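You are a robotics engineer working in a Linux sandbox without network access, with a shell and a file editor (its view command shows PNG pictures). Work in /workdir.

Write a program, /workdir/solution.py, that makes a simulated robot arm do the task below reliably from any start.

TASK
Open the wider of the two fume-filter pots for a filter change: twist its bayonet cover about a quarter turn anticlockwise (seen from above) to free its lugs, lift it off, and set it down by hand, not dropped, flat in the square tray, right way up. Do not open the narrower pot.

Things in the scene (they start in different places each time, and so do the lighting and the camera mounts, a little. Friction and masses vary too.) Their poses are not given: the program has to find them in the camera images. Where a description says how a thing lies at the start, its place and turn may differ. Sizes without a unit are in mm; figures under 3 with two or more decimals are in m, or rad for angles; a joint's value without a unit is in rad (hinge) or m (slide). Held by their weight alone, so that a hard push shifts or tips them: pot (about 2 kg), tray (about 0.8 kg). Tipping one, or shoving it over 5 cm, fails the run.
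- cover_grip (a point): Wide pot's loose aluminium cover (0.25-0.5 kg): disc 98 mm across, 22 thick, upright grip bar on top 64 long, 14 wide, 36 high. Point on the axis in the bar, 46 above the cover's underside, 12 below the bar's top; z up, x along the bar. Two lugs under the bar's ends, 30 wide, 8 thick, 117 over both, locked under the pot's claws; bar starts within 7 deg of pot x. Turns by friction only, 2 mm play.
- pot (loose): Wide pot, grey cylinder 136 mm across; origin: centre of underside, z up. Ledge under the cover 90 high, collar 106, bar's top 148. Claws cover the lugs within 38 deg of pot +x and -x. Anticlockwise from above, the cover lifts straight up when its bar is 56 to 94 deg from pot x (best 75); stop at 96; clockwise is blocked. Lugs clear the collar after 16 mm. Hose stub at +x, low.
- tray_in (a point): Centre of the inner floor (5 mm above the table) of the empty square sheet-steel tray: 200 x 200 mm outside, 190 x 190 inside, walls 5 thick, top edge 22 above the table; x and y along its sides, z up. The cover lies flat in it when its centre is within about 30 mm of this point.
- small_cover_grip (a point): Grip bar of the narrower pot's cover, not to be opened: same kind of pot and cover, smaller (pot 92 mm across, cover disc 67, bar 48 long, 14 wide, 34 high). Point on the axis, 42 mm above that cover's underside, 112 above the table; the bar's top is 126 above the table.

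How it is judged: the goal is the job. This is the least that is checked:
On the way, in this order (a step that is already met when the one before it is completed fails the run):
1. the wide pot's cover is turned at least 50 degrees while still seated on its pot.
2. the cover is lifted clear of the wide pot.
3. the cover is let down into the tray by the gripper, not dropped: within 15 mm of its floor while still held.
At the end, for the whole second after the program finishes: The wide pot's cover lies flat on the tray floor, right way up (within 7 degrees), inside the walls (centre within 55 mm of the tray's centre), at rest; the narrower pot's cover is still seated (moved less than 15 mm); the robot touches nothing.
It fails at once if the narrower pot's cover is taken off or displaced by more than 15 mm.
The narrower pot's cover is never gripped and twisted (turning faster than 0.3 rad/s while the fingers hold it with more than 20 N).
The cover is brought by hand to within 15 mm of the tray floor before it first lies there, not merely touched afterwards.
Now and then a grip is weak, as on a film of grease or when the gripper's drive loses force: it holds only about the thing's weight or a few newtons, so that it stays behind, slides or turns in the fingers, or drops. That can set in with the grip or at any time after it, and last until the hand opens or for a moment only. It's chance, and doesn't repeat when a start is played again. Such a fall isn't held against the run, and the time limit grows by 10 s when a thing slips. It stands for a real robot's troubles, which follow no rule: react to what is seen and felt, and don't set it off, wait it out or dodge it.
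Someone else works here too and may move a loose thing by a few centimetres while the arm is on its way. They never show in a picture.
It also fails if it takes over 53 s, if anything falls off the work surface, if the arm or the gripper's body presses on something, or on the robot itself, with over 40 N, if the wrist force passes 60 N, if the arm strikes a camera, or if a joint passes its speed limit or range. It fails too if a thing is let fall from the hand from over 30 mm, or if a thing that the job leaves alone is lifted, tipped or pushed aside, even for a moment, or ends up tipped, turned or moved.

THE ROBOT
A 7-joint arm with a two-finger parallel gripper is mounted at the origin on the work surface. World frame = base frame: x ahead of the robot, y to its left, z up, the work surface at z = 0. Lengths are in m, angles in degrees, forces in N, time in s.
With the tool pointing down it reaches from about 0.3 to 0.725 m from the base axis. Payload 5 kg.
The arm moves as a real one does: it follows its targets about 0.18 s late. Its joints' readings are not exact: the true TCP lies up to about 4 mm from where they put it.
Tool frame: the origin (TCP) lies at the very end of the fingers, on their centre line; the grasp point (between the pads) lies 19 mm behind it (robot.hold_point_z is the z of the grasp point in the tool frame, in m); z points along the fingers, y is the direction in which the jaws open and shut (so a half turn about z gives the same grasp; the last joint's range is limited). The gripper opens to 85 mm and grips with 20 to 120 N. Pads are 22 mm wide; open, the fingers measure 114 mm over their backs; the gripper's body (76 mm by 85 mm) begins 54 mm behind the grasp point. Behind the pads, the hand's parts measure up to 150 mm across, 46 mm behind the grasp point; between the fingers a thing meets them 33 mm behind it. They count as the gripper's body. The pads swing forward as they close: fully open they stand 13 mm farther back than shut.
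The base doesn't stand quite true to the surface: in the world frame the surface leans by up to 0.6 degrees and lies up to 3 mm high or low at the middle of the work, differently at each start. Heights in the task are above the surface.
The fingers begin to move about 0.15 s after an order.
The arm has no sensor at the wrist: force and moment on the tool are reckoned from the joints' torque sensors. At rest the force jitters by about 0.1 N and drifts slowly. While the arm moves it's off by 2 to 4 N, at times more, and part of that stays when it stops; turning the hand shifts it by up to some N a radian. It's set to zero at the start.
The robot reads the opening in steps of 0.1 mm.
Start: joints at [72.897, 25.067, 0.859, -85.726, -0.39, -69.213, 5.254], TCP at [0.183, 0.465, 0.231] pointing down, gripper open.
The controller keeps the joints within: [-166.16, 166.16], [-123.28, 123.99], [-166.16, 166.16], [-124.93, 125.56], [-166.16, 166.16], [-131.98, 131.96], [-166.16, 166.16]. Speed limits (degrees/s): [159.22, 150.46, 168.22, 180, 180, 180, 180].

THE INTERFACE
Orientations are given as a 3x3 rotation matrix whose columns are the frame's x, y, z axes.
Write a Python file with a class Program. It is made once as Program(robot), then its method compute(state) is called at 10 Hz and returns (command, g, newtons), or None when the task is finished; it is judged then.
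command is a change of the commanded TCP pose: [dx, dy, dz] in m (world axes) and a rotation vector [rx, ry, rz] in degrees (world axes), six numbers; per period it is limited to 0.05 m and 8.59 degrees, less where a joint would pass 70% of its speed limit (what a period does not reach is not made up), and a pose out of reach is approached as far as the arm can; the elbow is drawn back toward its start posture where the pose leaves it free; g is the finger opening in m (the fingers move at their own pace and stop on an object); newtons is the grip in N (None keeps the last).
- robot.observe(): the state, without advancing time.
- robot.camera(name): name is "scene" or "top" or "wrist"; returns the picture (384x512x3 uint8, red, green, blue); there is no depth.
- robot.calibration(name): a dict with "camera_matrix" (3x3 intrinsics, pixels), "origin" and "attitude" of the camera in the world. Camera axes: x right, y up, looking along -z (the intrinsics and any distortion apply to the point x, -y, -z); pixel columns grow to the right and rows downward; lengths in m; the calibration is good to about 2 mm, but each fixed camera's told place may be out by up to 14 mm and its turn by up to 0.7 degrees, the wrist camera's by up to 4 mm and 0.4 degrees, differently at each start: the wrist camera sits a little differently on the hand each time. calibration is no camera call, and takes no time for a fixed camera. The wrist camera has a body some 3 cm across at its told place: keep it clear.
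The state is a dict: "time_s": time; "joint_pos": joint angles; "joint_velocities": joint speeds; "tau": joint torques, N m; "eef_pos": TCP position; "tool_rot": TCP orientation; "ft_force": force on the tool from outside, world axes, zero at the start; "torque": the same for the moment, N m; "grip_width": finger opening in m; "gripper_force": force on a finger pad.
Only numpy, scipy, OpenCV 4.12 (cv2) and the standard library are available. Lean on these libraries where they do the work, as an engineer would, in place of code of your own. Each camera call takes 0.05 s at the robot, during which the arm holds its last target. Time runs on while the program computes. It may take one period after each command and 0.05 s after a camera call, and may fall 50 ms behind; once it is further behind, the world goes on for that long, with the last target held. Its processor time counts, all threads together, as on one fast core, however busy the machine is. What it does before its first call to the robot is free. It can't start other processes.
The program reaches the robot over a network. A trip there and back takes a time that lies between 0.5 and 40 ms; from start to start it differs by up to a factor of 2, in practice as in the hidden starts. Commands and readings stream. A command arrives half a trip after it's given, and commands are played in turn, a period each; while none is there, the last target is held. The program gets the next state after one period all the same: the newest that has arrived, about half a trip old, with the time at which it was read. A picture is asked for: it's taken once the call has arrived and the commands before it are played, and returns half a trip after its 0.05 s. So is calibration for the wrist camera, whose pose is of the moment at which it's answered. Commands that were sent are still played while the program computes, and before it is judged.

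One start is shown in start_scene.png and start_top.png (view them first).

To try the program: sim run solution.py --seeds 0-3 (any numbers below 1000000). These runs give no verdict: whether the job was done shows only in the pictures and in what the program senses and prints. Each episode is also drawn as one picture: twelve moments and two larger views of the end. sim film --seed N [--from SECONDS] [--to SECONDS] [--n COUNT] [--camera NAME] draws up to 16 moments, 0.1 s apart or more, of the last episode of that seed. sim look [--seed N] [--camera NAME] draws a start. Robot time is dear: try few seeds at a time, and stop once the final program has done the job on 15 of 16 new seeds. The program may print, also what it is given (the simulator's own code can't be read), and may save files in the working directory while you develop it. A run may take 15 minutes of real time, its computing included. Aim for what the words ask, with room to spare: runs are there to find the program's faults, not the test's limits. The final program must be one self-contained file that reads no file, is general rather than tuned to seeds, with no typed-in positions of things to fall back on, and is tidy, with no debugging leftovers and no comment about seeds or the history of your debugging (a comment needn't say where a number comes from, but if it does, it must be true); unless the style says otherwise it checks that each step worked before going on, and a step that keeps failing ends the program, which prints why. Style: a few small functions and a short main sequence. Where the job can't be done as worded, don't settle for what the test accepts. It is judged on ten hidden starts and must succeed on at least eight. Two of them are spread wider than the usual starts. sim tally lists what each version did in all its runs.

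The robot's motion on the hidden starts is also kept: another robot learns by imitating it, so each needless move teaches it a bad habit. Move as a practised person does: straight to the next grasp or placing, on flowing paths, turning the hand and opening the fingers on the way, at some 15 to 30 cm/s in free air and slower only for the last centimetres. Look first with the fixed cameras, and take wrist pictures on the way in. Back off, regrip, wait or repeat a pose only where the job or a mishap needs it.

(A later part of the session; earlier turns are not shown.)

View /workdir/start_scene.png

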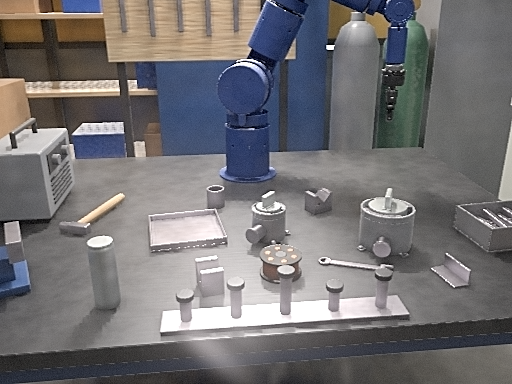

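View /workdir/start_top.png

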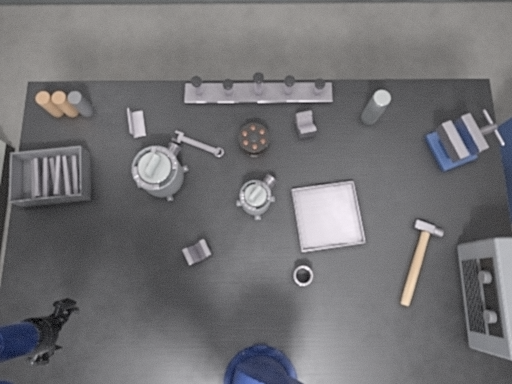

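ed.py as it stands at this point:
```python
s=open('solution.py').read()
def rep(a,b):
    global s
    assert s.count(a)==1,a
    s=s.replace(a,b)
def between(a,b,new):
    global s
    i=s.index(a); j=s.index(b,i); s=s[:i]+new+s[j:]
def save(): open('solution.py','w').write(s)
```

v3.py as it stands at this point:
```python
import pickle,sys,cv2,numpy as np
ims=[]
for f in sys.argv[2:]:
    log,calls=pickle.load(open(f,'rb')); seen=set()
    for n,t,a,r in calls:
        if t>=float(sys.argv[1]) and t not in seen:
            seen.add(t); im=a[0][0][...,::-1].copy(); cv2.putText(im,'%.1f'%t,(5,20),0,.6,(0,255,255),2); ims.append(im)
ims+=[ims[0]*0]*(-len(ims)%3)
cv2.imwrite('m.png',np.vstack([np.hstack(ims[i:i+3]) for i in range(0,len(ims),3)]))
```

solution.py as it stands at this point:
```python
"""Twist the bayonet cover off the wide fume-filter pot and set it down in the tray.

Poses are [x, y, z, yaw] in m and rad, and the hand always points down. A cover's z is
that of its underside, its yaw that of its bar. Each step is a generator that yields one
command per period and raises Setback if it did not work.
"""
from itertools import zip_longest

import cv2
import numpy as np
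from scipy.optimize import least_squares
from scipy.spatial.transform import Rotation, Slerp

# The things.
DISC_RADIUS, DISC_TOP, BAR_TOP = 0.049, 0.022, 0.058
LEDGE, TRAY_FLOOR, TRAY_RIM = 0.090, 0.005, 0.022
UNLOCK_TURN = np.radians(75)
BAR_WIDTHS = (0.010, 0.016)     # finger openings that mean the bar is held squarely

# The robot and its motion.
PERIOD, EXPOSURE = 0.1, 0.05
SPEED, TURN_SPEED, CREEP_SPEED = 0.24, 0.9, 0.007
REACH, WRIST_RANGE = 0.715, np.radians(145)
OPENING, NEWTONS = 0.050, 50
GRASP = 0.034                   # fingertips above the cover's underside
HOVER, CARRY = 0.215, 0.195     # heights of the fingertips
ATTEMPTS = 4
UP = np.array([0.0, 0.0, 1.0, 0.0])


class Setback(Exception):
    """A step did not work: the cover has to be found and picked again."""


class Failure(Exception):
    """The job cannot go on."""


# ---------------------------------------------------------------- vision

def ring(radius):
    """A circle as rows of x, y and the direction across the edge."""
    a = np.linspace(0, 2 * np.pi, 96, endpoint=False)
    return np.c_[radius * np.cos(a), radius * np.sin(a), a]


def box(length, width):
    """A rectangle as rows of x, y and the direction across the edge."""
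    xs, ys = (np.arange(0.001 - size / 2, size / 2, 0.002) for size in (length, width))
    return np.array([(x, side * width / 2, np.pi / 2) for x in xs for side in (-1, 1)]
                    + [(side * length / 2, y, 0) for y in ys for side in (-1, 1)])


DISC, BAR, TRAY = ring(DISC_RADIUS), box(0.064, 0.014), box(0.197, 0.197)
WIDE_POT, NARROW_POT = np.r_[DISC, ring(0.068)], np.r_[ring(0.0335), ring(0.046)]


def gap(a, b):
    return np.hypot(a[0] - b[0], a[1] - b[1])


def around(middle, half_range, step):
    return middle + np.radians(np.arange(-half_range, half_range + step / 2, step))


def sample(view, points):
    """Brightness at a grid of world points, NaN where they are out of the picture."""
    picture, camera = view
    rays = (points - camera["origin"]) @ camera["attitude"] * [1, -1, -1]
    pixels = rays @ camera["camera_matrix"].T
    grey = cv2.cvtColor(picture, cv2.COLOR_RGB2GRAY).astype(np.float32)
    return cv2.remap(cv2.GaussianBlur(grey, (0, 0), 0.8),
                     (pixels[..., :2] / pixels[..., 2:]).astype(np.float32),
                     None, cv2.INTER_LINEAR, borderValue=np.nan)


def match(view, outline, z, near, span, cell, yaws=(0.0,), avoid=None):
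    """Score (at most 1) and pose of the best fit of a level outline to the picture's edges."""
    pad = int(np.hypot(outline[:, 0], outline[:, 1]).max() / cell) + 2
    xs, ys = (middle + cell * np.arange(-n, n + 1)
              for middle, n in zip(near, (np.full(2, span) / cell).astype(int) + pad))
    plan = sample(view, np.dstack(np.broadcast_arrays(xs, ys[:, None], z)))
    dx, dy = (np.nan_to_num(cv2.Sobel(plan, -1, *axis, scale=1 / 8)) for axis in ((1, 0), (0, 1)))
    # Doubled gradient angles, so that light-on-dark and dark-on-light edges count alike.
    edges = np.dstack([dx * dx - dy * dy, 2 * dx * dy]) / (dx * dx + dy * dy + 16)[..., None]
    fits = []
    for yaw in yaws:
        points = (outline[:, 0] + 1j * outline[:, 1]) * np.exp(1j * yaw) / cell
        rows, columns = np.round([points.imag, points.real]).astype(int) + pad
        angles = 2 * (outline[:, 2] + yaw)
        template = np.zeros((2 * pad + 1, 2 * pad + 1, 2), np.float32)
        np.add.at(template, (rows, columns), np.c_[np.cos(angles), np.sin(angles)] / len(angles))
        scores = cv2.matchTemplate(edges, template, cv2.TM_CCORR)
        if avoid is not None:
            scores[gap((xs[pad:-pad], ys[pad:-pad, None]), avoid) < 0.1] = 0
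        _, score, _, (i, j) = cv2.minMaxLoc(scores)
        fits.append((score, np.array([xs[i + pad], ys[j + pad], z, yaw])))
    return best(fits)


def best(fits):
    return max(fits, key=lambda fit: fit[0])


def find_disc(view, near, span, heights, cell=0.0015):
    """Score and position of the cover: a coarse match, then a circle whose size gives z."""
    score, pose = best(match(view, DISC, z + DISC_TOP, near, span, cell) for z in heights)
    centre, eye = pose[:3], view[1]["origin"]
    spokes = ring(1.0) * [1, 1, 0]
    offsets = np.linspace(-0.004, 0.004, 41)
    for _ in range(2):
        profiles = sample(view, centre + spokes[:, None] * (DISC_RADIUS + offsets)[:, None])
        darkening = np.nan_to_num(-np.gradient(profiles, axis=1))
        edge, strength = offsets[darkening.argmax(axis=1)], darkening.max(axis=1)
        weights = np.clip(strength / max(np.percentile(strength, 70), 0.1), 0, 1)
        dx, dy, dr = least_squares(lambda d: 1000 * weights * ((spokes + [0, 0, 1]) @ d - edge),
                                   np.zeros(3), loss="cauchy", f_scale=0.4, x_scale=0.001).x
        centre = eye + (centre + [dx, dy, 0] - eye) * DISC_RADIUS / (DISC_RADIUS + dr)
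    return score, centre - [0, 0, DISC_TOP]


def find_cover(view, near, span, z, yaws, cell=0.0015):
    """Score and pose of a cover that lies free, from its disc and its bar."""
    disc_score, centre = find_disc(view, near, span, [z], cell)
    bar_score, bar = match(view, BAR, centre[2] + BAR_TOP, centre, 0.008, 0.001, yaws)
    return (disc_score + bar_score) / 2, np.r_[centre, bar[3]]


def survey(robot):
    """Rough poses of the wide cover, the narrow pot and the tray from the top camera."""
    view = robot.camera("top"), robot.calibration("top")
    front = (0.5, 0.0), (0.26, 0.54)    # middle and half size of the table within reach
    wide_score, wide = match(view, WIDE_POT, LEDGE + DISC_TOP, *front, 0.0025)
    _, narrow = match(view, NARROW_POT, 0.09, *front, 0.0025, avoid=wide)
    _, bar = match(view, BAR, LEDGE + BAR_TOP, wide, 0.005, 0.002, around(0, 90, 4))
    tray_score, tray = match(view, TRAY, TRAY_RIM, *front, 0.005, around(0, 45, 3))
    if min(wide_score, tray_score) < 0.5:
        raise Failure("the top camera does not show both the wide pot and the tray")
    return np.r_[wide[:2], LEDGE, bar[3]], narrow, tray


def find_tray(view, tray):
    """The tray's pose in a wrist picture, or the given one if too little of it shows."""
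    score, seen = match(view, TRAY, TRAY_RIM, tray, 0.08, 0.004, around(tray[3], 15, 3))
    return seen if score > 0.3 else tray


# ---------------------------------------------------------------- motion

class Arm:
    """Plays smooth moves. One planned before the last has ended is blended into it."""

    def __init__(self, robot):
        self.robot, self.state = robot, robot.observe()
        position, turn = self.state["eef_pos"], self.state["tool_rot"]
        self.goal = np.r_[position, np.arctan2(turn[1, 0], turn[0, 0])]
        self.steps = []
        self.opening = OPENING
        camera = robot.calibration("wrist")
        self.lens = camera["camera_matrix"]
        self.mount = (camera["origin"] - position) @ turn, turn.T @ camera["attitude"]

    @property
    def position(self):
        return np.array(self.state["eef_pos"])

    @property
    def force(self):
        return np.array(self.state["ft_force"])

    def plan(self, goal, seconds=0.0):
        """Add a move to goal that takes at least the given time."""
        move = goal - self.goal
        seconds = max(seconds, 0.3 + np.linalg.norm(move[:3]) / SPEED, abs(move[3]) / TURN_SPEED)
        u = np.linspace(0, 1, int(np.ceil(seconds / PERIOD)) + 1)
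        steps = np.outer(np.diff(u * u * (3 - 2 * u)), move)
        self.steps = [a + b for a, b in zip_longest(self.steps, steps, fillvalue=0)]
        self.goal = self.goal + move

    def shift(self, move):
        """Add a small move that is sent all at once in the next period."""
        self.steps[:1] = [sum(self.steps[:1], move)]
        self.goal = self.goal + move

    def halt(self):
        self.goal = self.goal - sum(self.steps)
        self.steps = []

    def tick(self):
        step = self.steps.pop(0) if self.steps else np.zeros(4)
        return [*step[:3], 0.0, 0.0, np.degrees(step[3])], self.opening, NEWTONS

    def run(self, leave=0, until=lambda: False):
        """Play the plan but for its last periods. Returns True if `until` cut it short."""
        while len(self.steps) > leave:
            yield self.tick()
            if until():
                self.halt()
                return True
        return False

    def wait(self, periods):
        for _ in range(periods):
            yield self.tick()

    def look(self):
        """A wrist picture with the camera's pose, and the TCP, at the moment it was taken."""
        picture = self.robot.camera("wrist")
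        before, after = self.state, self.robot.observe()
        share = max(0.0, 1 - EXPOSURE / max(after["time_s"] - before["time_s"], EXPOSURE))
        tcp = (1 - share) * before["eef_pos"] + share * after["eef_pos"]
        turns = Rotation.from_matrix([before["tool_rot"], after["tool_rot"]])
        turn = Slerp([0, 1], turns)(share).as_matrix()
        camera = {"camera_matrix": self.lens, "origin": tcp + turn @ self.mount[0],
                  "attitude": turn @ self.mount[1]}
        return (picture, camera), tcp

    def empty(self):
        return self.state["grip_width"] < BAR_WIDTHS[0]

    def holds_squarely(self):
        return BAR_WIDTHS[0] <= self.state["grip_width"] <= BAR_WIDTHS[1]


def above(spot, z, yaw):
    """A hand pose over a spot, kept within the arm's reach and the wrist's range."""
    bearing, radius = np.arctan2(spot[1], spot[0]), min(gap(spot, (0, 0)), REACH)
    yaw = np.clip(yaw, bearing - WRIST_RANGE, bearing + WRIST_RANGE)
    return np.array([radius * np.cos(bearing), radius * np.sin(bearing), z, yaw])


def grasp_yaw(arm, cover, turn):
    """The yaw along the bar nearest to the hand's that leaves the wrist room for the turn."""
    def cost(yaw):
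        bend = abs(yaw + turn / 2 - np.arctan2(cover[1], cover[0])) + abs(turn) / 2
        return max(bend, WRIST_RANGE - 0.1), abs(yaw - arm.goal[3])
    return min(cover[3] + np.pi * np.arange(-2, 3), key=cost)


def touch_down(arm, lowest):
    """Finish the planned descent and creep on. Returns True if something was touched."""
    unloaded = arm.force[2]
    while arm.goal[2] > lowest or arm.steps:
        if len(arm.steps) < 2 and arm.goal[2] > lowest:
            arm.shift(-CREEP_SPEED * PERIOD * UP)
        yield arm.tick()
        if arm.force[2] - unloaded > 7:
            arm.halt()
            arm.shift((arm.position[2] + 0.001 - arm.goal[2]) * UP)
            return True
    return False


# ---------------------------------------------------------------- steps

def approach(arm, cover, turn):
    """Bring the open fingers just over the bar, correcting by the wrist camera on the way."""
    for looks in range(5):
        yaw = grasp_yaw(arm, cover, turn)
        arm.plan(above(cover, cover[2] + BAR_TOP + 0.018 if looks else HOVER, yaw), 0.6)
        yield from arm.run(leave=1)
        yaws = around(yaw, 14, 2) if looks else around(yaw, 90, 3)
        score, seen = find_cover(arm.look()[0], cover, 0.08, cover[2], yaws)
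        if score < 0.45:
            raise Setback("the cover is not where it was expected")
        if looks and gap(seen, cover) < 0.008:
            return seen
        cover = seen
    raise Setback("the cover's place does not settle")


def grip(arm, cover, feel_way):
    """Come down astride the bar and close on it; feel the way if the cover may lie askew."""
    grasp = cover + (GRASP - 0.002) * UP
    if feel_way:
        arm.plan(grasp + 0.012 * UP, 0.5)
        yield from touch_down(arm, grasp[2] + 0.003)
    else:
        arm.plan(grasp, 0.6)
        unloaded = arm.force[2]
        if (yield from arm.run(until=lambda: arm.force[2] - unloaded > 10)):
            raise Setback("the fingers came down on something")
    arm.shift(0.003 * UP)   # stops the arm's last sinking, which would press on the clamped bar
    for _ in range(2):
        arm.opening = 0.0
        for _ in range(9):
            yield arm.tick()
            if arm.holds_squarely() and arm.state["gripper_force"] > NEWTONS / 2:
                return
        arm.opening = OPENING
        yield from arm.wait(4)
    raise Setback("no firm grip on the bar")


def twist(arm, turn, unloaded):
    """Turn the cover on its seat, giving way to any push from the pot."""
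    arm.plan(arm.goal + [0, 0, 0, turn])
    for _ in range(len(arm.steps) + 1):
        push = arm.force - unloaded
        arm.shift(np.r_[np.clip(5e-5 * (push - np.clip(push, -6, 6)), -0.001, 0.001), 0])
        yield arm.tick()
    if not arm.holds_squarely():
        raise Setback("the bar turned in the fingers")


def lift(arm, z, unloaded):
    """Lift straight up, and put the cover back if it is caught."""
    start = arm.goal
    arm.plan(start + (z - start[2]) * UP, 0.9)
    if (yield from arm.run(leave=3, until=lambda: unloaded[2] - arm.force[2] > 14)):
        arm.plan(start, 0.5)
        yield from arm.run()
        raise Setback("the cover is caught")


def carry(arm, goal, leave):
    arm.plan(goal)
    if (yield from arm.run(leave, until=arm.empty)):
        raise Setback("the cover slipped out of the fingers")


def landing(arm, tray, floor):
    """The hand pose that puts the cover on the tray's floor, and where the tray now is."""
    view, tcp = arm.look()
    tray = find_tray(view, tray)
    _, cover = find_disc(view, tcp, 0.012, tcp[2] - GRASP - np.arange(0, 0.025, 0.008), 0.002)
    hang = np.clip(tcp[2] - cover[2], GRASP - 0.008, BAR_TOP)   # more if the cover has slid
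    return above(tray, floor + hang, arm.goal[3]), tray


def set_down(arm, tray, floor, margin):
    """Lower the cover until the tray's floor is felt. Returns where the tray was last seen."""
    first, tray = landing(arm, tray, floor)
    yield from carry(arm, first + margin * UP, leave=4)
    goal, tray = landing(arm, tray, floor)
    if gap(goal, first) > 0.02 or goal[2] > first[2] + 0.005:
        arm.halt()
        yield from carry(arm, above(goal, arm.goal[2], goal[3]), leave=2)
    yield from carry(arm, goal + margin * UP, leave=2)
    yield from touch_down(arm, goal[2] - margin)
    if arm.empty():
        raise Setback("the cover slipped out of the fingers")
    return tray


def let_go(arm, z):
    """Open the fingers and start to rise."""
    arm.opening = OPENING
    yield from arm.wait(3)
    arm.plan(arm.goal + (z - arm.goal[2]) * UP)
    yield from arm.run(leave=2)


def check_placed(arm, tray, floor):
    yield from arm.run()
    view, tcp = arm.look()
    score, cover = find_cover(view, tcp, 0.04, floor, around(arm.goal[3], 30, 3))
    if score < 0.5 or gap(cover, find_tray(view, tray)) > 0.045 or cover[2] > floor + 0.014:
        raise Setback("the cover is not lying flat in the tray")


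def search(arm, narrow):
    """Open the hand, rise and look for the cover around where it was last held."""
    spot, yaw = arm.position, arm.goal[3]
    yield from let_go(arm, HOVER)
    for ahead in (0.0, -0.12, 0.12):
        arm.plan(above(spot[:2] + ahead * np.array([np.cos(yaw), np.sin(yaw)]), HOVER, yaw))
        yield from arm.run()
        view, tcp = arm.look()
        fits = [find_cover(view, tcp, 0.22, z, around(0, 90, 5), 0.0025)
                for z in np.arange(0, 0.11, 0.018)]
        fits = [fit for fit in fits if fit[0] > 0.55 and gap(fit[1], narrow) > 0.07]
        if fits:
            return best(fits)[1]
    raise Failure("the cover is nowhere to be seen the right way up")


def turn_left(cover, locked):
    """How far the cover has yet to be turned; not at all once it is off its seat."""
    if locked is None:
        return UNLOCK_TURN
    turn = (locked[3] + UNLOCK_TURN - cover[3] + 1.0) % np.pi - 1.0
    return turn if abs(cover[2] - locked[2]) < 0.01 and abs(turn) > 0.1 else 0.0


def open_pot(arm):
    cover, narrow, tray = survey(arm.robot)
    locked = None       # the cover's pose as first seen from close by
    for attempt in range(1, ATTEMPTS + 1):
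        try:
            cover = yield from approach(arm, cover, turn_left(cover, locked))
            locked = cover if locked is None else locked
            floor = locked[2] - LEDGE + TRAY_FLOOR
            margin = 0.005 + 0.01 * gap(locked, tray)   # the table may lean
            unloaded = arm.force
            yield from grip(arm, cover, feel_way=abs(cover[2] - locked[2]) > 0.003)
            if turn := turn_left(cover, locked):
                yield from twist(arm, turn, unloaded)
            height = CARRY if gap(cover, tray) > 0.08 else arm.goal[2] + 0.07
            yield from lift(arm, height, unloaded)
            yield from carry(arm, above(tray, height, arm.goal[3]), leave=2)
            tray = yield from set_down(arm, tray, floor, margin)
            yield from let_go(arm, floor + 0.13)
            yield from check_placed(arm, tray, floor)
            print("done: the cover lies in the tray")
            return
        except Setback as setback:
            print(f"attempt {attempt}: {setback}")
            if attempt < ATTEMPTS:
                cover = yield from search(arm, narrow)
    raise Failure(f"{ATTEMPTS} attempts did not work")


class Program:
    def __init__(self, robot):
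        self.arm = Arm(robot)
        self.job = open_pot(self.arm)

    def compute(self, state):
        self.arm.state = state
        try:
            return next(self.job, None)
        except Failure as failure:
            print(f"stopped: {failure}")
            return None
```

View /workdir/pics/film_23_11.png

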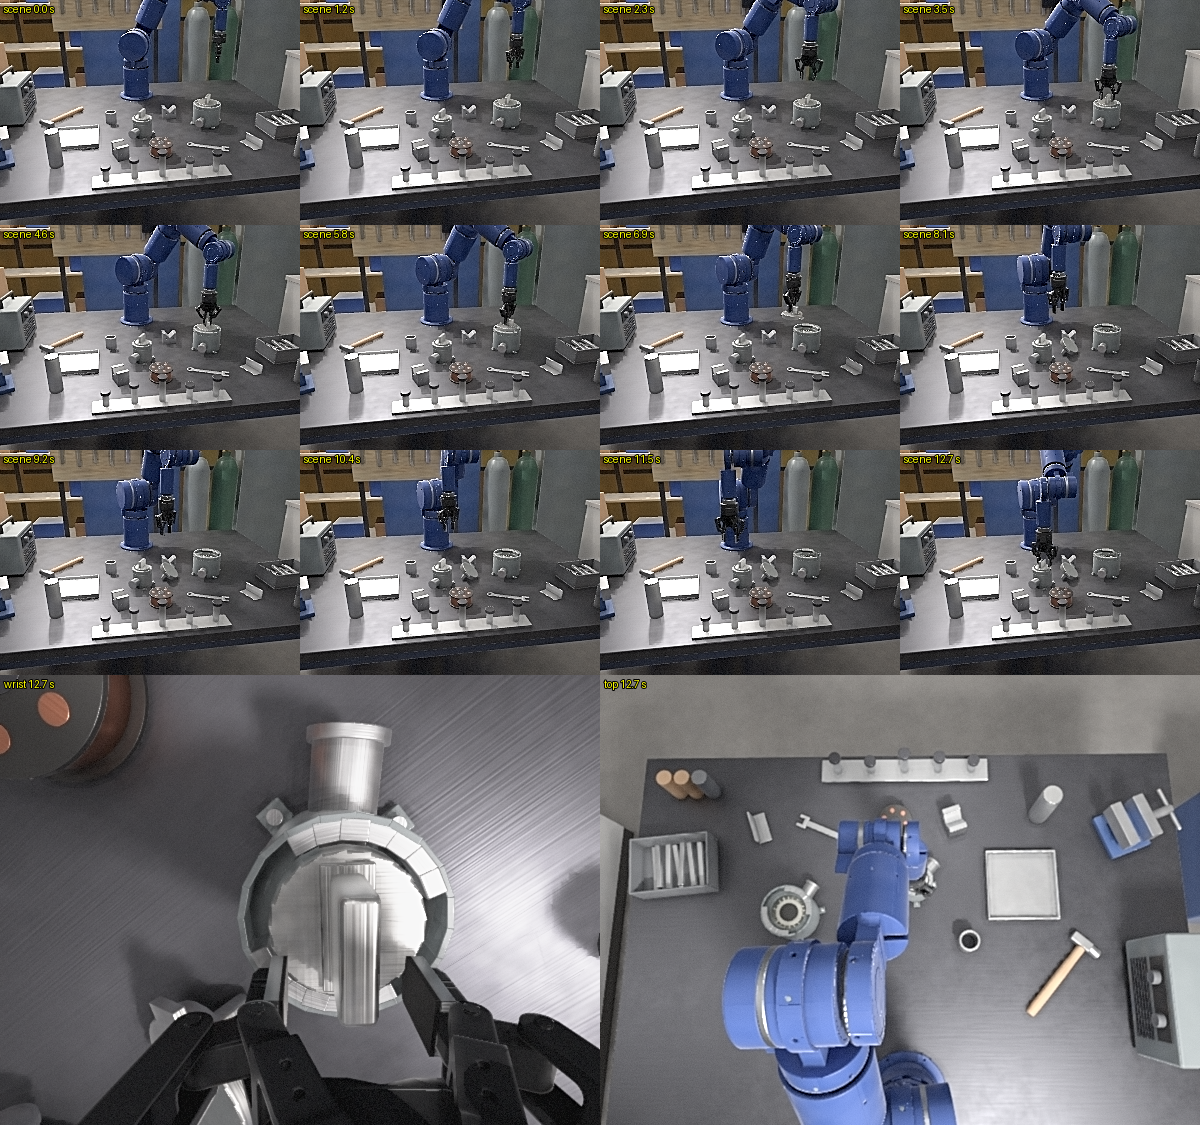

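```bash
cd /workdir; python3 - <<'E'
from ed import *
rep("def find_tray(","""def in_line(view, cover, narrow):
    \"\"\"Whether a supposed cover lines up with the narrow pot, whose own looks like it from afar.\"\"\"
    eye = view[1]["origin"]
    ray = cover[:3] + [0, 0, DISC_TOP] - eye
    return gap(eye + ray * (narrow[2] - eye[2]) / ray[2], narrow) < 0.07


def find_tray(""")
rep("gap(fit[1], narrow) > 0.07","not in_line(view, fit[1], narrow)")
save()
E
cat solution.py wrap.py f3.py > dev.py; sim run dev.py --seeds 11; sim film --seed 11 --from 6.7 --to 7.8 --n 12 --camera scene
cat > f4.py <<'E'
N={}
def fault(s,st,names,c):
    p=names[1] if len(names)>1 else ''
    N[p]=N.get(p,0)+1
    if p!=N.get('last'): print('%.1f'%st['time_s'],p)
    N['last']=p
    if p=='set_down' and 5<=N[p]<7: return c[0],.03,c[2]
    return c
E
cat solution.py wrap.py f4.py > dev.py; sim run dev.py --seeds 14
sed -i "s/if p=='set_down' and 5<=N\[p\]<7: return c\[0\],.03,c\[2\]/if p=='lift' and N[p]<=3: return c[0],.016,c[2]/" f4.py; cat solution.py wrap.py f4.py > dev.py; sim run dev.py --seeds 15; ls -t pics | head -4
```

```text
seed 11: ran (13.18 s, 1.08 s of it while the program computed)
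  peaks (forces smoothed over 0.04 s; joint_speed as a share of its limit): {'wrist_N': 19.56, 'joint_speed': 0.35}
  printed:
    survey [ 0.4575  0.315   0.09   -0.5934] [ 0.545 -0.025  0.09   0.   ] [ 0.545 -0.33   0.022  0.   ]
    0.0 approach
    2.1 find_cover ('0.78', array([ 0.4728,  0.3103,  0.0848, -0.5934]))
    2.8 find_cover ('0.70', array([ 0.4714,  0.3121,  0.0824, -0.6283]))
    2.8 grip
    3.9 twist
    5.5 lift
    6.1 carry
    attempt 1: the cover slipped out of the fingers
    7.4 search
    8.5 find_cover ('0.66', array([ 0.5615, -0.0914, -0.0079, -0.6109]))
    8.5 find_cover ('0.58', array([ 0.5623, -0.046 ,  0.0451, -0.6109]))
    8.5 find_cover ('0.61', array([ 0.5617, -0.0407,  0.0506, -0.6109]))
    8.5 find_cover ('0.64', array([ 0.5617, -0.0407,  0.0508, -0.6109]))
    9.8 find_cover ('0.65', array([ 0.5838, -0.08  , -0.0053, -0.6109]))
    9.8 find_cover ('0.59', array([ 0.5814, -0.0773, -0.0015, -0.6109]))
    9.8 find_cover ('0.61', array([ 0.5644, -0.0411,  0.0512, -0.6981]))
    9.8 find_cover ('0.60', array([ 0.5644, -0.0412,  0.0511, -0.6981]))
    11.5 find_cover ('0.55', array([0.4574, 0.3257, 0.0297, 1.309 ]))
    11.5 find_cover ('0.53', array([0.462 , 0.3223, 0.0424, 0.5236]))
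    11.5 find_cover ('0.53', array([0.4662, 0.3135, 0.0595, 0.5236]))
    11.5 find_cover ('0.51', array([0.506 , 0.3035, 0.1106, 0.    ]))
    stopped: the cover is nowhere to be seen the right way up
    /workdir/d/r_24511962785.pkl
seed 11 drawn, picture: /workdir/pics/film_24_11.png
1 run
picture: /workdir/pics/part_0_11.png
seed 14: ran (23.4 s, 0.4 s of it while the program computed)
  peaks (forces smoothed over 0.04 s; joint_speed as a share of its limit): {'wrist_N': 20.5, 'joint_speed': 0.38}
  printed:
    survey [ 0.6025 -0.355   0.09    0.5236] [ 0.5575 -0.005   0.09    0.    ] [ 0.52    0.225   0.022  -0.2094]
    0.0 approach
    4.3 find_cover ('0.76', array([ 0.6021, -0.3713,  0.0915,  0.5236]))
    4.9 find_cover ('0.72', array([ 0.602 , -0.3715,  0.091 ,  0.5934]))
    4.9 grip
    6.1 twist
    7.7 lift
    8.3 carry
    11.0 find_tray [ 0.516   0.209   0.022  -0.2094]
    11.0 set_down
    11.7 find_tray [ 0.524   0.209   0.022  -0.2094]
    attempt 1: the cover slipped out of the fingers
    12.1 search
    13.5 find_cover ('0.66', array([ 0.4904,  0.1991, -0.0014, -1.1345]))
    13.5 find_cover ('0.65', array([ 0.4904,  0.1992, -0.0013, -1.1345]))
    13.5 find_cover ('0.59', array([ 0.4895,  0.2116,  0.03  , -1.1345]))
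    13.5 approach
    14.3 find_cover ('0.73', array([ 0.491 ,  0.1986, -0.0024,  1.9548]))
    15.1 find_cover ('0.70', array([ 0.4928,  0.1986, -0.0018,  1.9548]))
    15.1 grip
    touch False start 0.0422 lowest 0.0332 at 0.0346
    17.4 lift
    18.0 carry
    18.3 find_tray [ 0.52    0.213   0.022  -0.2094]
    18.3 set_down
    18.6 find_tray [ 0.516   0.213   0.022  -0.2094]
    touch True start 0.0545 lowest 0.0325 at 0.0421
    21.0 let_go
    21.8 check_placed
    22.0 find_cover ('0.65', array([0.5191, 0.2113, 0.0001, 1.9548]))
    22.0 find_tray [ 0.516   0.213   0.022  -0.2094]
    done: the cover lies in the tray
    /workdir/d/r_24571316013.pkl
seed 14 drawn, picture: /workdir/pics/film_25_14.png
1 run
seed 15: ran (14.87 s, 0.17 s of it while the program computed)
  peaks (forces smoothed over 0.04 s; joint_speed as a share of its limit): {'wrist_N': 16.48, 'joint_speed': 0.37}
  printed:
    survey [ 0.6     0.305   0.09   -0.6632] [0.575  0.0675 0.09   0.    ] [ 0.61   -0.345   0.022   0.1571]
    0.0 approach
    2.3 find_cover ('0.83', array([ 0.6016,  0.3039,  0.0911, -0.6109]))
    2.9 find_cover ('0.77', array([ 0.5995,  0.3046,  0.0891, -0.6109]))
    2.9 grip
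    4.1 twist
    5.7 lift
    6.3 carry
    9.2 find_tray [ 0.61   -0.361   0.022   0.1571]
    9.2 set_down
    9.7 find_tray [ 0.61   -0.357   0.022   0.1571]
    touch True start 0.0678 lowest 0.0448 at 0.0530
    12.5 let_go
    13.3 check_placed
    13.5 find_cover ('0.68', array([ 0.6059, -0.3559, -0.0011,  0.6981]))
    13.5 find_tray [ 0.614  -0.357   0.022   0.2094]
    done: the cover lies in the tray
    /workdir/d/r_24604817212.pkl
seed 15 drawn, picture: /workdir/pics/film_26_15.png
1 run
film_26_15.png
film_25_14.png
part_0_11.png
film_24_11.png
```

View /workdir/pics/part_0_11.png

```bash
cd /workdir; python3 v3.py 8 d/r_24511962785.pkl d/r_24571316013.pkl d/r_24604817212.pkl
```

View /workdir/m.png

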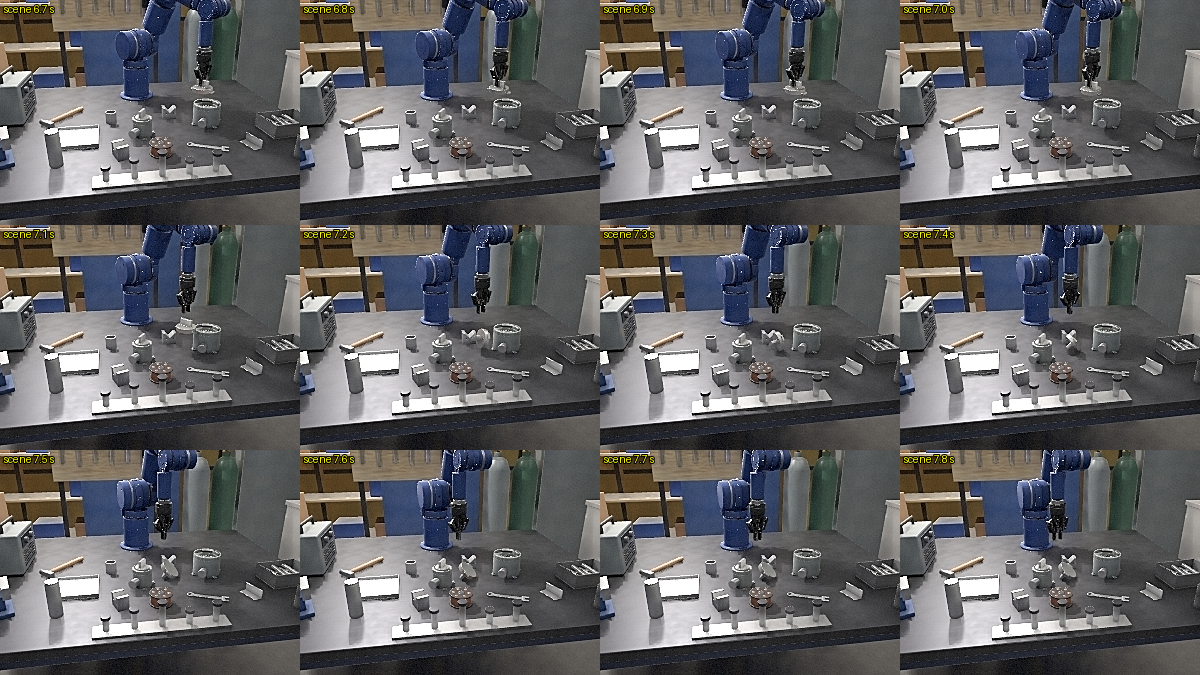

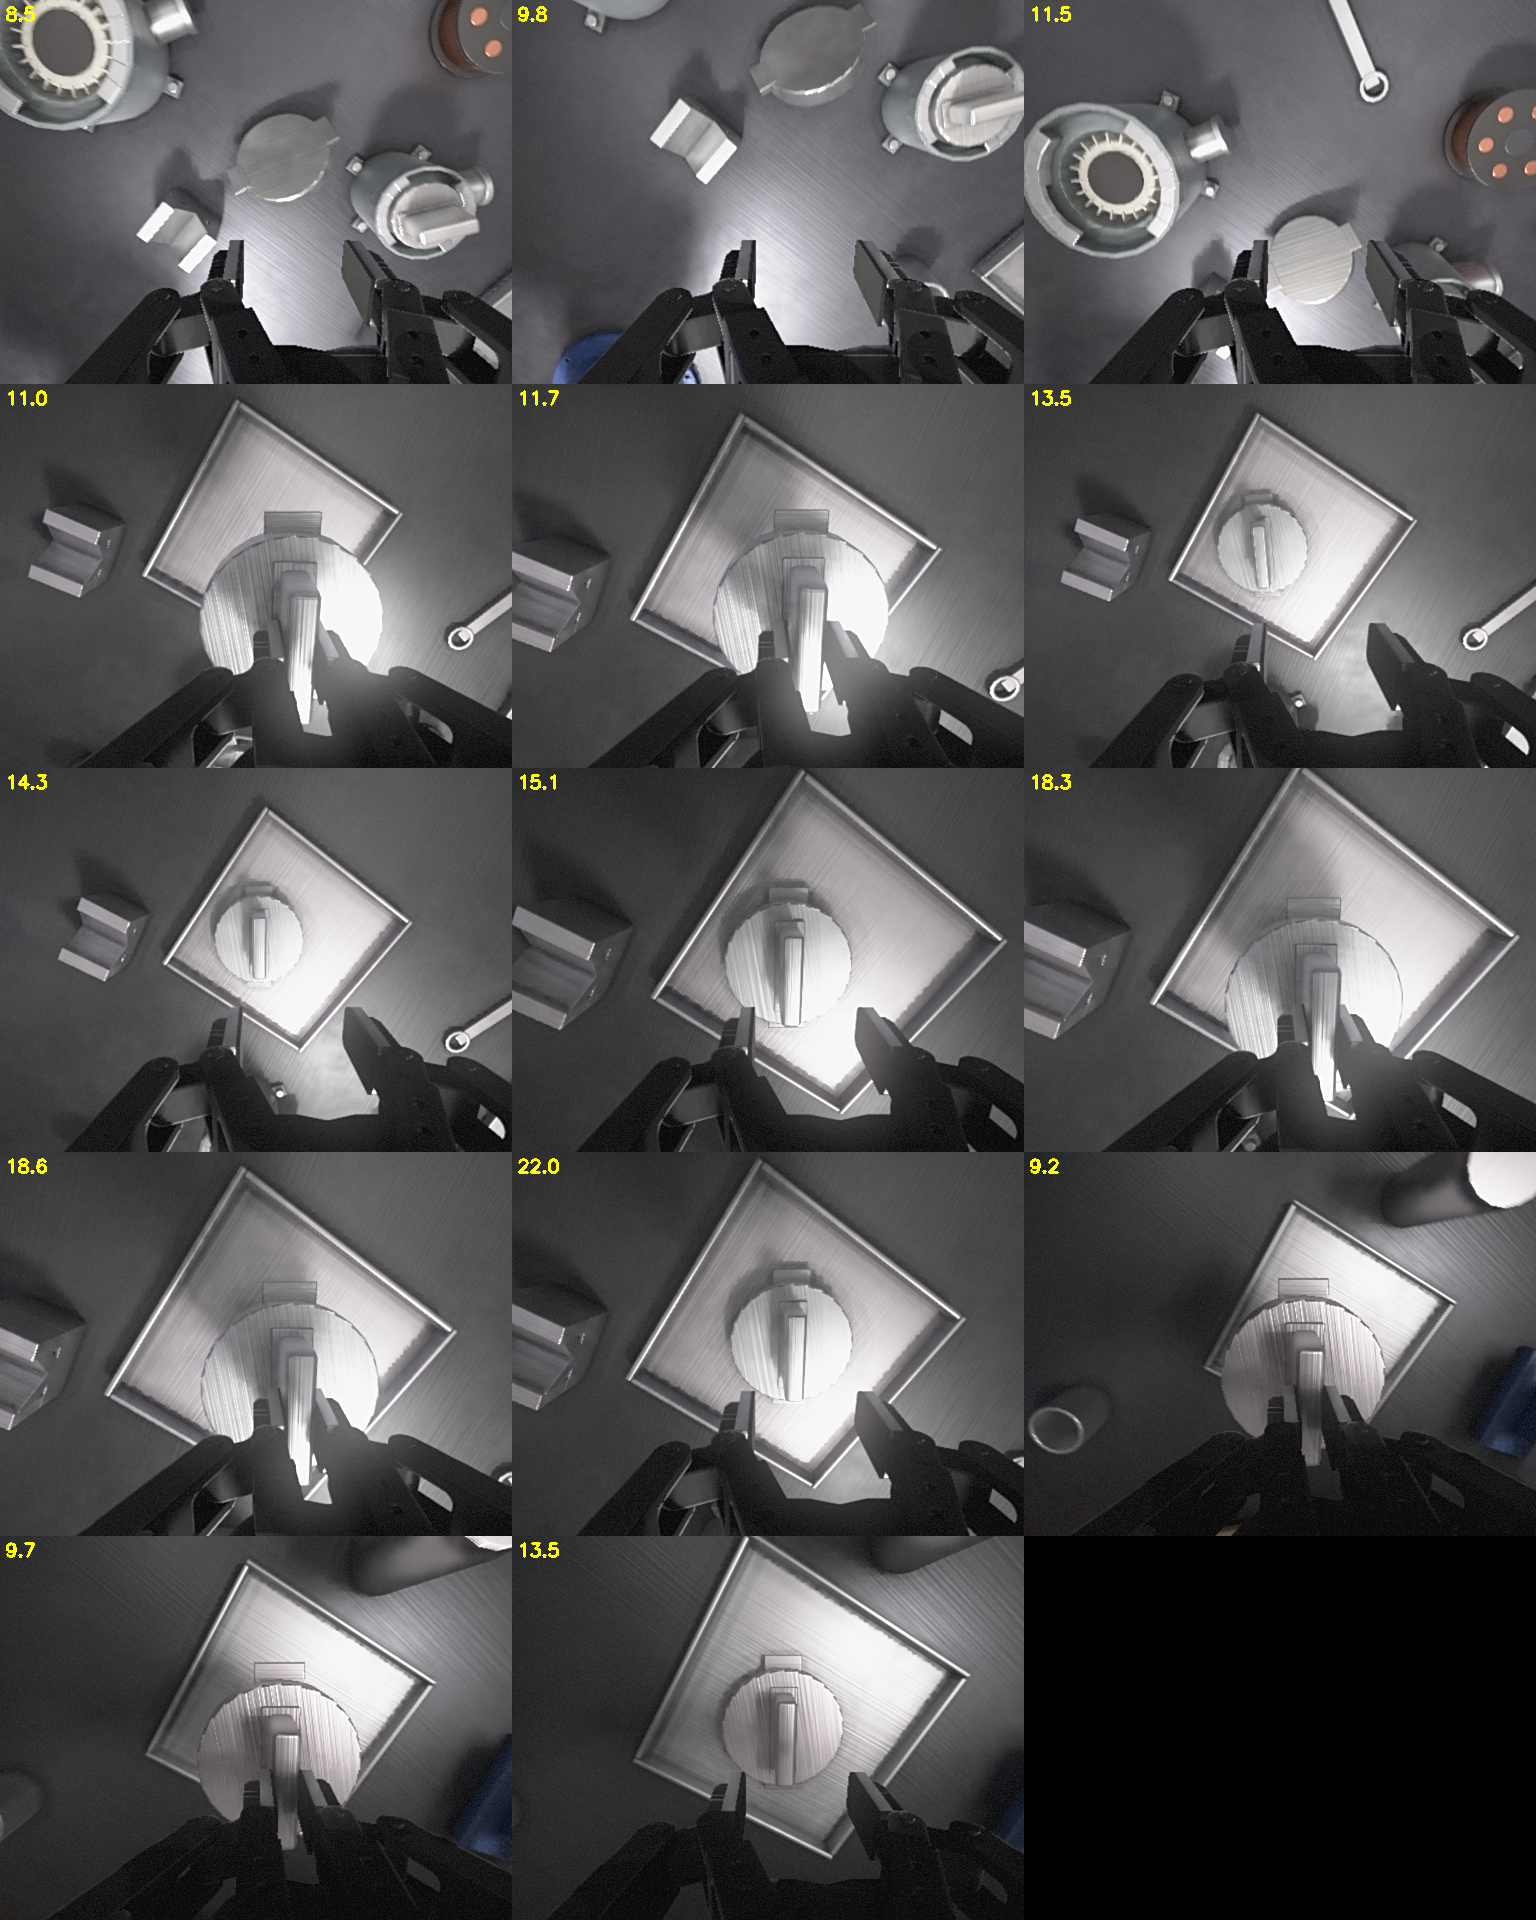

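```bash
cd /workdir; python3 - <<'E'
from ed import *
rep("fit[0] > 0.55","fit[0] > 0.6")
rep("GRASP - 0.008, BAR_TOP)","GRASP - 0.003, BAR_TOP)")
rep("touch_down(arm, goal[2] - margin)","touch_down(arm, floor + GRASP - 0.003 - margin)")
rep("""    def tick(self):""","""    def back_off(self):
        \"\"\"Stop pressing: bring the target, which runs ahead of the hand, back to just above it.\"\"\"
        self.halt()
        self.shift((self.position[2] + 0.001 - self.goal[2]) * UP)

    def tick(self):""")
between("def touch_down","# ---------------------------------------------------------------- steps",'''def touch_down(arm, lowest):
    """Finish the planned descent and creep on until something is felt or lowest is reached."""
    unloaded = arm.force[2]
    while arm.goal[2] > lowest or arm.steps:
        if len(arm.steps) < 2 and arm.goal[2] > lowest:
            arm.shift(-CREEP_SPEED * PERIOD * UP)
        yield arm.tick()
        if arm.force[2] - unloaded > 7:
            arm.back_off()
            return


''')
rep("""            raise Setback("the fingers came""","""            arm.back_off()
            raise Setback("the fingers came""")
save()
E
sed -n '135,420p' solution.py; sim run solution.py --seeds 200-207
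```

```text
    _, bar = match(view, BAR, LEDGE + BAR_TOP, wide, 0.005, 0.002, around(0, 90, 4))
    tray_score, tray = match(view, TRAY, TRAY_RIM, *front, 0.005, around(0, 45, 3))
    if min(wide_score, tray_score) < 0.5:
        raise Failure("the top camera does not show both the wide pot and the tray")
    return np.r_[wide[:2], LEDGE, bar[3]], narrow, tray


def in_line(view, cover, narrow):
    """Whether a supposed cover lines up with the narrow pot, whose own looks like it from afar."""
    eye = view[1]["origin"]
    ray = cover[:3] + [0, 0, DISC_TOP] - eye
    return gap(eye + ray * (narrow[2] - eye[2]) / ray[2], narrow) < 0.07


def find_tray(view, tray):
    """The tray's pose in a wrist picture, or the given one if too little of it shows."""
    score, seen = match(view, TRAY, TRAY_RIM, tray, 0.08, 0.004, around(tray[3], 15, 3))
    return seen if score > 0.3 else tray


# ---------------------------------------------------------------- motion

class Arm:
    """Plays smooth moves. One planned before the last has ended is blended into it."""

    def __init__(self, robot):
        self.robot, self.state = robot, robot.observe()
        position, turn = self.state["eef_pos"], self.state["tool_rot"]
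        self.goal = np.r_[position, np.arctan2(turn[1, 0], turn[0, 0])]
        self.steps = []
        self.opening = OPENING
        camera = robot.calibration("wrist")
        self.lens = camera["camera_matrix"]
        self.mount = (camera["origin"] - position) @ turn, turn.T @ camera["attitude"]

    @property
    def position(self):
        return np.array(self.state["eef_pos"])

    @property
    def force(self):
        return np.array(self.state["ft_force"])

    def plan(self, goal, seconds=0.0):
        """Add a move to goal that takes at least the given time."""
        move = goal - self.goal
        seconds = max(seconds, 0.3 + np.linalg.norm(move[:3]) / SPEED, abs(move[3]) / TURN_SPEED)
        u = np.linspace(0, 1, int(np.ceil(seconds / PERIOD)) + 1)
        steps = np.outer(np.diff(u * u * (3 - 2 * u)), move)
        self.steps = [a + b for a, b in zip_longest(self.steps, steps, fillvalue=0)]
        self.goal = self.goal + move

    def shift(self, move):
        """Add a small move that is sent all at once in the next period."""
        self.steps[:1] = [sum(self.steps[:1], move)]
        self.goal = self.goal + move

    def halt(self):
        self.goal = self.goal - sum(self.steps)
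        self.steps = []

    def back_off(self):
        """Stop pressing: bring the target, which runs ahead of the hand, back to just above it."""
        self.halt()
        self.shift((self.position[2] + 0.001 - self.goal[2]) * UP)

    def tick(self):
        step = self.steps.pop(0) if self.steps else np.zeros(4)
        return [*step[:3], 0.0, 0.0, np.degrees(step[3])], self.opening, NEWTONS

    def run(self, leave=0, until=lambda: False):
        """Play the plan but for its last periods. Returns True if `until` cut it short."""
        while len(self.steps) > leave:
            yield self.tick()
            if until():
                self.halt()
                return True
        return False

    def wait(self, periods):
        for _ in range(periods):
            yield self.tick()

    def look(self):
        """A wrist picture with the camera's pose, and the TCP, at the moment it was taken."""
        picture = self.robot.camera("wrist")
        before, after = self.state, self.robot.observe()
        share = max(0.0, 1 - EXPOSURE / max(after["time_s"] - before["time_s"], EXPOSURE))
        tcp = (1 - share) * before["eef_pos"] + share * after["eef_pos"]
        turns = Rotation.from_matrix([before["tool_rot"], after["tool_rot"]])
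        turn = Slerp([0, 1], turns)(share).as_matrix()
        camera = {"camera_matrix": self.lens, "origin": tcp + turn @ self.mount[0],
                  "attitude": turn @ self.mount[1]}
        return (picture, camera), tcp

    def empty(self):
        return self.state["grip_width"] < BAR_WIDTHS[0]

    def holds_squarely(self):
        return BAR_WIDTHS[0] <= self.state["grip_width"] <= BAR_WIDTHS[1]


def above(spot, z, yaw):
    """A hand pose over a spot, kept within the arm's reach and the wrist's range."""
    bearing, radius = np.arctan2(spot[1], spot[0]), min(gap(spot, (0, 0)), REACH)
    yaw = np.clip(yaw, bearing - WRIST_RANGE, bearing + WRIST_RANGE)
    return np.array([radius * np.cos(bearing), radius * np.sin(bearing), z, yaw])


def grasp_yaw(arm, cover, turn):
    """The yaw along the bar nearest to the hand's that leaves the wrist room for the turn."""
    def cost(yaw):
        bend = abs(yaw + turn / 2 - np.arctan2(cover[1], cover[0])) + abs(turn) / 2
        return max(bend, WRIST_RANGE - 0.1), abs(yaw - arm.goal[3])
    return min(cover[3] + np.pi * np.arange(-2, 3), key=cost)


def touch_down(arm, lowest):
    """Finish the planned descent and creep on until something is felt or lowest is reached."""
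    unloaded = arm.force[2]
    while arm.goal[2] > lowest or arm.steps:
        if len(arm.steps) < 2 and arm.goal[2] > lowest:
            arm.shift(-CREEP_SPEED * PERIOD * UP)
        yield arm.tick()
        if arm.force[2] - unloaded > 7:
            arm.back_off()
            return


# ---------------------------------------------------------------- steps

def approach(arm, cover, turn):
    """Bring the open fingers just over the bar, correcting by the wrist camera on the way."""
    for looks in range(5):
        yaw = grasp_yaw(arm, cover, turn)
        arm.plan(above(cover, cover[2] + BAR_TOP + 0.018 if looks else HOVER, yaw), 0.6)
        yield from arm.run(leave=1)
        yaws = around(yaw, 14, 2) if looks else around(yaw, 90, 3)
        score, seen = find_cover(arm.look()[0], cover, 0.08, cover[2], yaws)
        if score < 0.45:
            raise Setback("the cover is not where it was expected")
        if looks and gap(seen, cover) < 0.008:
            return seen
        cover = seen
    raise Setback("the cover's place does not settle")


def grip(arm, cover, feel_way):
    """Come down astride the bar and close on it; feel the way if the cover may lie askew."""
    grasp = cover + (GRASP - 0.002) * UP
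    if feel_way:
        arm.plan(grasp + 0.012 * UP, 0.5)
        yield from touch_down(arm, grasp[2] + 0.003)
    else:
        arm.plan(grasp, 0.6)
        unloaded = arm.force[2]
        if (yield from arm.run(until=lambda: arm.force[2] - unloaded > 10)):
            arm.back_off()
            raise Setback("the fingers came down on something")
    arm.shift(0.003 * UP)   # stops the arm's last sinking, which would press on the clamped bar
    for _ in range(2):
        arm.opening = 0.0
        for _ in range(9):
            yield arm.tick()
            if arm.holds_squarely() and arm.state["gripper_force"] > NEWTONS / 2:
                return
        arm.opening = OPENING
        yield from arm.wait(4)
    raise Setback("no firm grip on the bar")


def twist(arm, turn, unloaded):
    """Turn the cover on its seat, giving way to any push from the pot."""
    arm.plan(arm.goal + [0, 0, 0, turn])
    for _ in range(len(arm.steps) + 1):
        push = arm.force - unloaded
        arm.shift(np.r_[np.clip(5e-5 * (push - np.clip(push, -6, 6)), -0.001, 0.001), 0])
        yield arm.tick()
    if not arm.holds_squarely():
        raise Setback("the bar turned in the fingers")


def lift(arm, z, unloaded):
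    """Lift straight up, and put the cover back if it is caught."""
    start = arm.goal
    arm.plan(start + (z - start[2]) * UP, 0.9)
    if (yield from arm.run(leave=3, until=lambda: unloaded[2] - arm.force[2] > 14)):
        arm.plan(start, 0.5)
        yield from arm.run()
        raise Setback("the cover is caught")


def carry(arm, goal, leave):
    arm.plan(goal)
    if (yield from arm.run(leave, until=arm.empty)):
        raise Setback("the cover slipped out of the fingers")


def landing(arm, tray, floor):
    """The hand pose that puts the cover on the tray's floor, and where the tray now is."""
    view, tcp = arm.look()
    tray = find_tray(view, tray)
    _, cover = find_disc(view, tcp, 0.012, tcp[2] - GRASP - np.arange(0, 0.025, 0.008), 0.002)
    hang = np.clip(tcp[2] - cover[2], GRASP - 0.003, BAR_TOP)   # more if the cover has slid
    return above(tray, floor + hang, arm.goal[3]), tray


def set_down(arm, tray, floor, margin):
    """Lower the cover until the tray's floor is felt. Returns where the tray was last seen."""
    first, tray = landing(arm, tray, floor)
    yield from carry(arm, first + margin * UP, leave=4)
    goal, tray = landing(arm, tray, floor)
    if gap(goal, first) > 0.02 or goal[2] > first[2] + 0.005:
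        arm.halt()
        yield from carry(arm, above(goal, arm.goal[2], goal[3]), leave=2)
    yield from carry(arm, goal + margin * UP, leave=2)
    yield from touch_down(arm, floor + GRASP - 0.003 - margin)
    if arm.empty():
        raise Setback("the cover slipped out of the fingers")
    return tray


def let_go(arm, z):
    """Open the fingers and start to rise."""
    arm.opening = OPENING
    yield from arm.wait(3)
    arm.plan(arm.goal + (z - arm.goal[2]) * UP)
    yield from arm.run(leave=2)


def check_placed(arm, tray, floor):
    yield from arm.run()
    view, tcp = arm.look()
    score, cover = find_cover(view, tcp, 0.04, floor, around(arm.goal[3], 30, 3))
    if score < 0.5 or gap(cover, find_tray(view, tray)) > 0.045 or cover[2] > floor + 0.014:
        raise Setback("the cover is not lying flat in the tray")


def search(arm, narrow):
    """Open the hand, rise and look for the cover around where it was last held."""
    spot, yaw = arm.position, arm.goal[3]
    yield from let_go(arm, HOVER)
    for ahead in (0.0, -0.12, 0.12):
        arm.plan(above(spot[:2] + ahead * np.array([np.cos(yaw), np.sin(yaw)]), HOVER, yaw))
        yield from arm.run()
        view, tcp = arm.look()
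        fits = [find_cover(view, tcp, 0.22, z, around(0, 90, 5), 0.0025)
                for z in np.arange(0, 0.11, 0.018)]
        fits = [fit for fit in fits if fit[0] > 0.6 and not in_line(view, fit[1], narrow)]
        if fits:
            return best(fits)[1]
    raise Failure("the cover is nowhere to be seen the right way up")


def turn_left(cover, locked):
    """How far the cover has yet to be turned; not at all once it is off its seat."""
    if locked is None:
        return UNLOCK_TURN
    turn = (locked[3] + UNLOCK_TURN - cover[3] + 1.0) % np.pi - 1.0
    return turn if abs(cover[2] - locked[2]) < 0.01 and abs(turn) > 0.1 else 0.0


def open_pot(arm):
    cover, narrow, tray = survey(arm.robot)
    locked = None       # the cover's pose as first seen from close by
    for attempt in range(1, ATTEMPTS + 1):
        try:
            cover = yield from approach(arm, cover, turn_left(cover, locked))
            locked = cover if locked is None else locked
            floor = locked[2] - LEDGE + TRAY_FLOOR
            margin = 0.005 + 0.01 * gap(locked, tray)   # the table may lean
            unloaded = arm.force
            yield from grip(arm, cover, feel_way=abs(cover[2] - locked[2]) > 0.003)
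            if turn := turn_left(cover, locked):
                yield from twist(arm, turn, unloaded)
            height = CARRY if gap(cover, tray) > 0.08 else arm.goal[2] + 0.07
            yield from lift(arm, height, unloaded)
            yield from carry(arm, above(tray, height, arm.goal[3]), leave=2)
            tray = yield from set_down(arm, tray, floor, margin)
            yield from let_go(arm, floor + 0.13)
            yield from check_placed(arm, tray, floor)
            print("done: the cover lies in the tray")
            return
        except Setback as setback:
            print(f"attempt {attempt}: {setback}")
            if attempt < ATTEMPTS:
seed 200: ran (14.3 s, 0.22 s of it while the program computed)
  peaks (forces smoothed over 0.04 s; joint_speed as a share of its limit): {'wrist_N': 17.24, 'joint_speed': 0.37}
  printed:
    done: the cover lies in the tray
seed 201: ran (19.38 s, 0.49 s of it while the program computed)
  peaks (forces smoothed over 0.04 s; joint_speed as a share of its limit): {'wrist_N': 17.57, 'joint_speed': 0.36}
  printed:
    attempt 1: the cover slipped out of the fingers
    done: the cover lies in the tray
seed 202: ran (16.37 s, 0.2 s of it while the program computed)
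  peaks (forces smoothed over 0.04 s; joint_speed as a share of its limit): {'wrist_N': 49.17, 'joint_speed': 0.38}
  printed:
    done: the cover lies in the tray
seed 203: ran (19.1 s, 0.21 s of it while the program computed)
  peaks (forces smoothed over 0.04 s; joint_speed as a share of its limit): {'wrist_N': 15.42, 'joint_speed': 0.35}; upsets: ['tray was moved 23 mm at 10.2 s']
  printed:
    done: the cover lies in the tray
seed 204: ran (14.32 s, 0.12 s of it while the program computed)
  peaks (forces smoothed over 0.04 s; joint_speed as a share of its limit): {'wrist_N': 19.47, 'joint_speed': 0.36}
  printed:
    done: the cover lies in the tray
seed 205: ran (13.26 s, 0.25 s of it while the program computed)
  peaks (forces smoothed over 0.04 s; joint_speed as a share of its limit): {'wrist_N': 13.79, 'joint_speed': 0.35}; upsets: ['tray was moved 21 mm at 8.0 s']
  printed:
    done: the cover lies in the tray
seed 206: ran (18.58 s, 0.28 s of it while the program computed)
  peaks (forces smoothed over 0.04 s; joint_speed as a share of its limit): {'wrist_N': 28.3, 'joint_speed': 0.37}; upsets: ['tray was moved 22 mm at 10.1 s']
  printed:
    done: the cover lies in the tray
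seed 207: ran (17.26 s, 0.18 s of it while the program computed)
  peaks (forces smoothed over 0.04 s; joint_speed as a share of its limit): {'wrist_N': 18.32, 'joint_speed': 0.36}; upsets: ['tray was moved 16 mm at 1.6 s']
  printed:
    done: the cover lies in the tray
seed 200 drawn, picture: /workdir/pics/film_34_200.png
seed 201 drawn, picture: /workdir/pics/film_34_201.png
seed 202 drawn, picture: /workdir/pics/film_34_202.png
seed 203 drawn, picture: /workdir/pics/film_34_203.png
seed 204 drawn, picture: /workdir/pics/film_34_204.png
seed 205 drawn, picture: /workdir/pics/film_34_205.png
seed 206 drawn, picture: /workdir/pics/film_34_206.png
seed 207 drawn, picture: /workdir/pics/film_34_207.png
8 run
```

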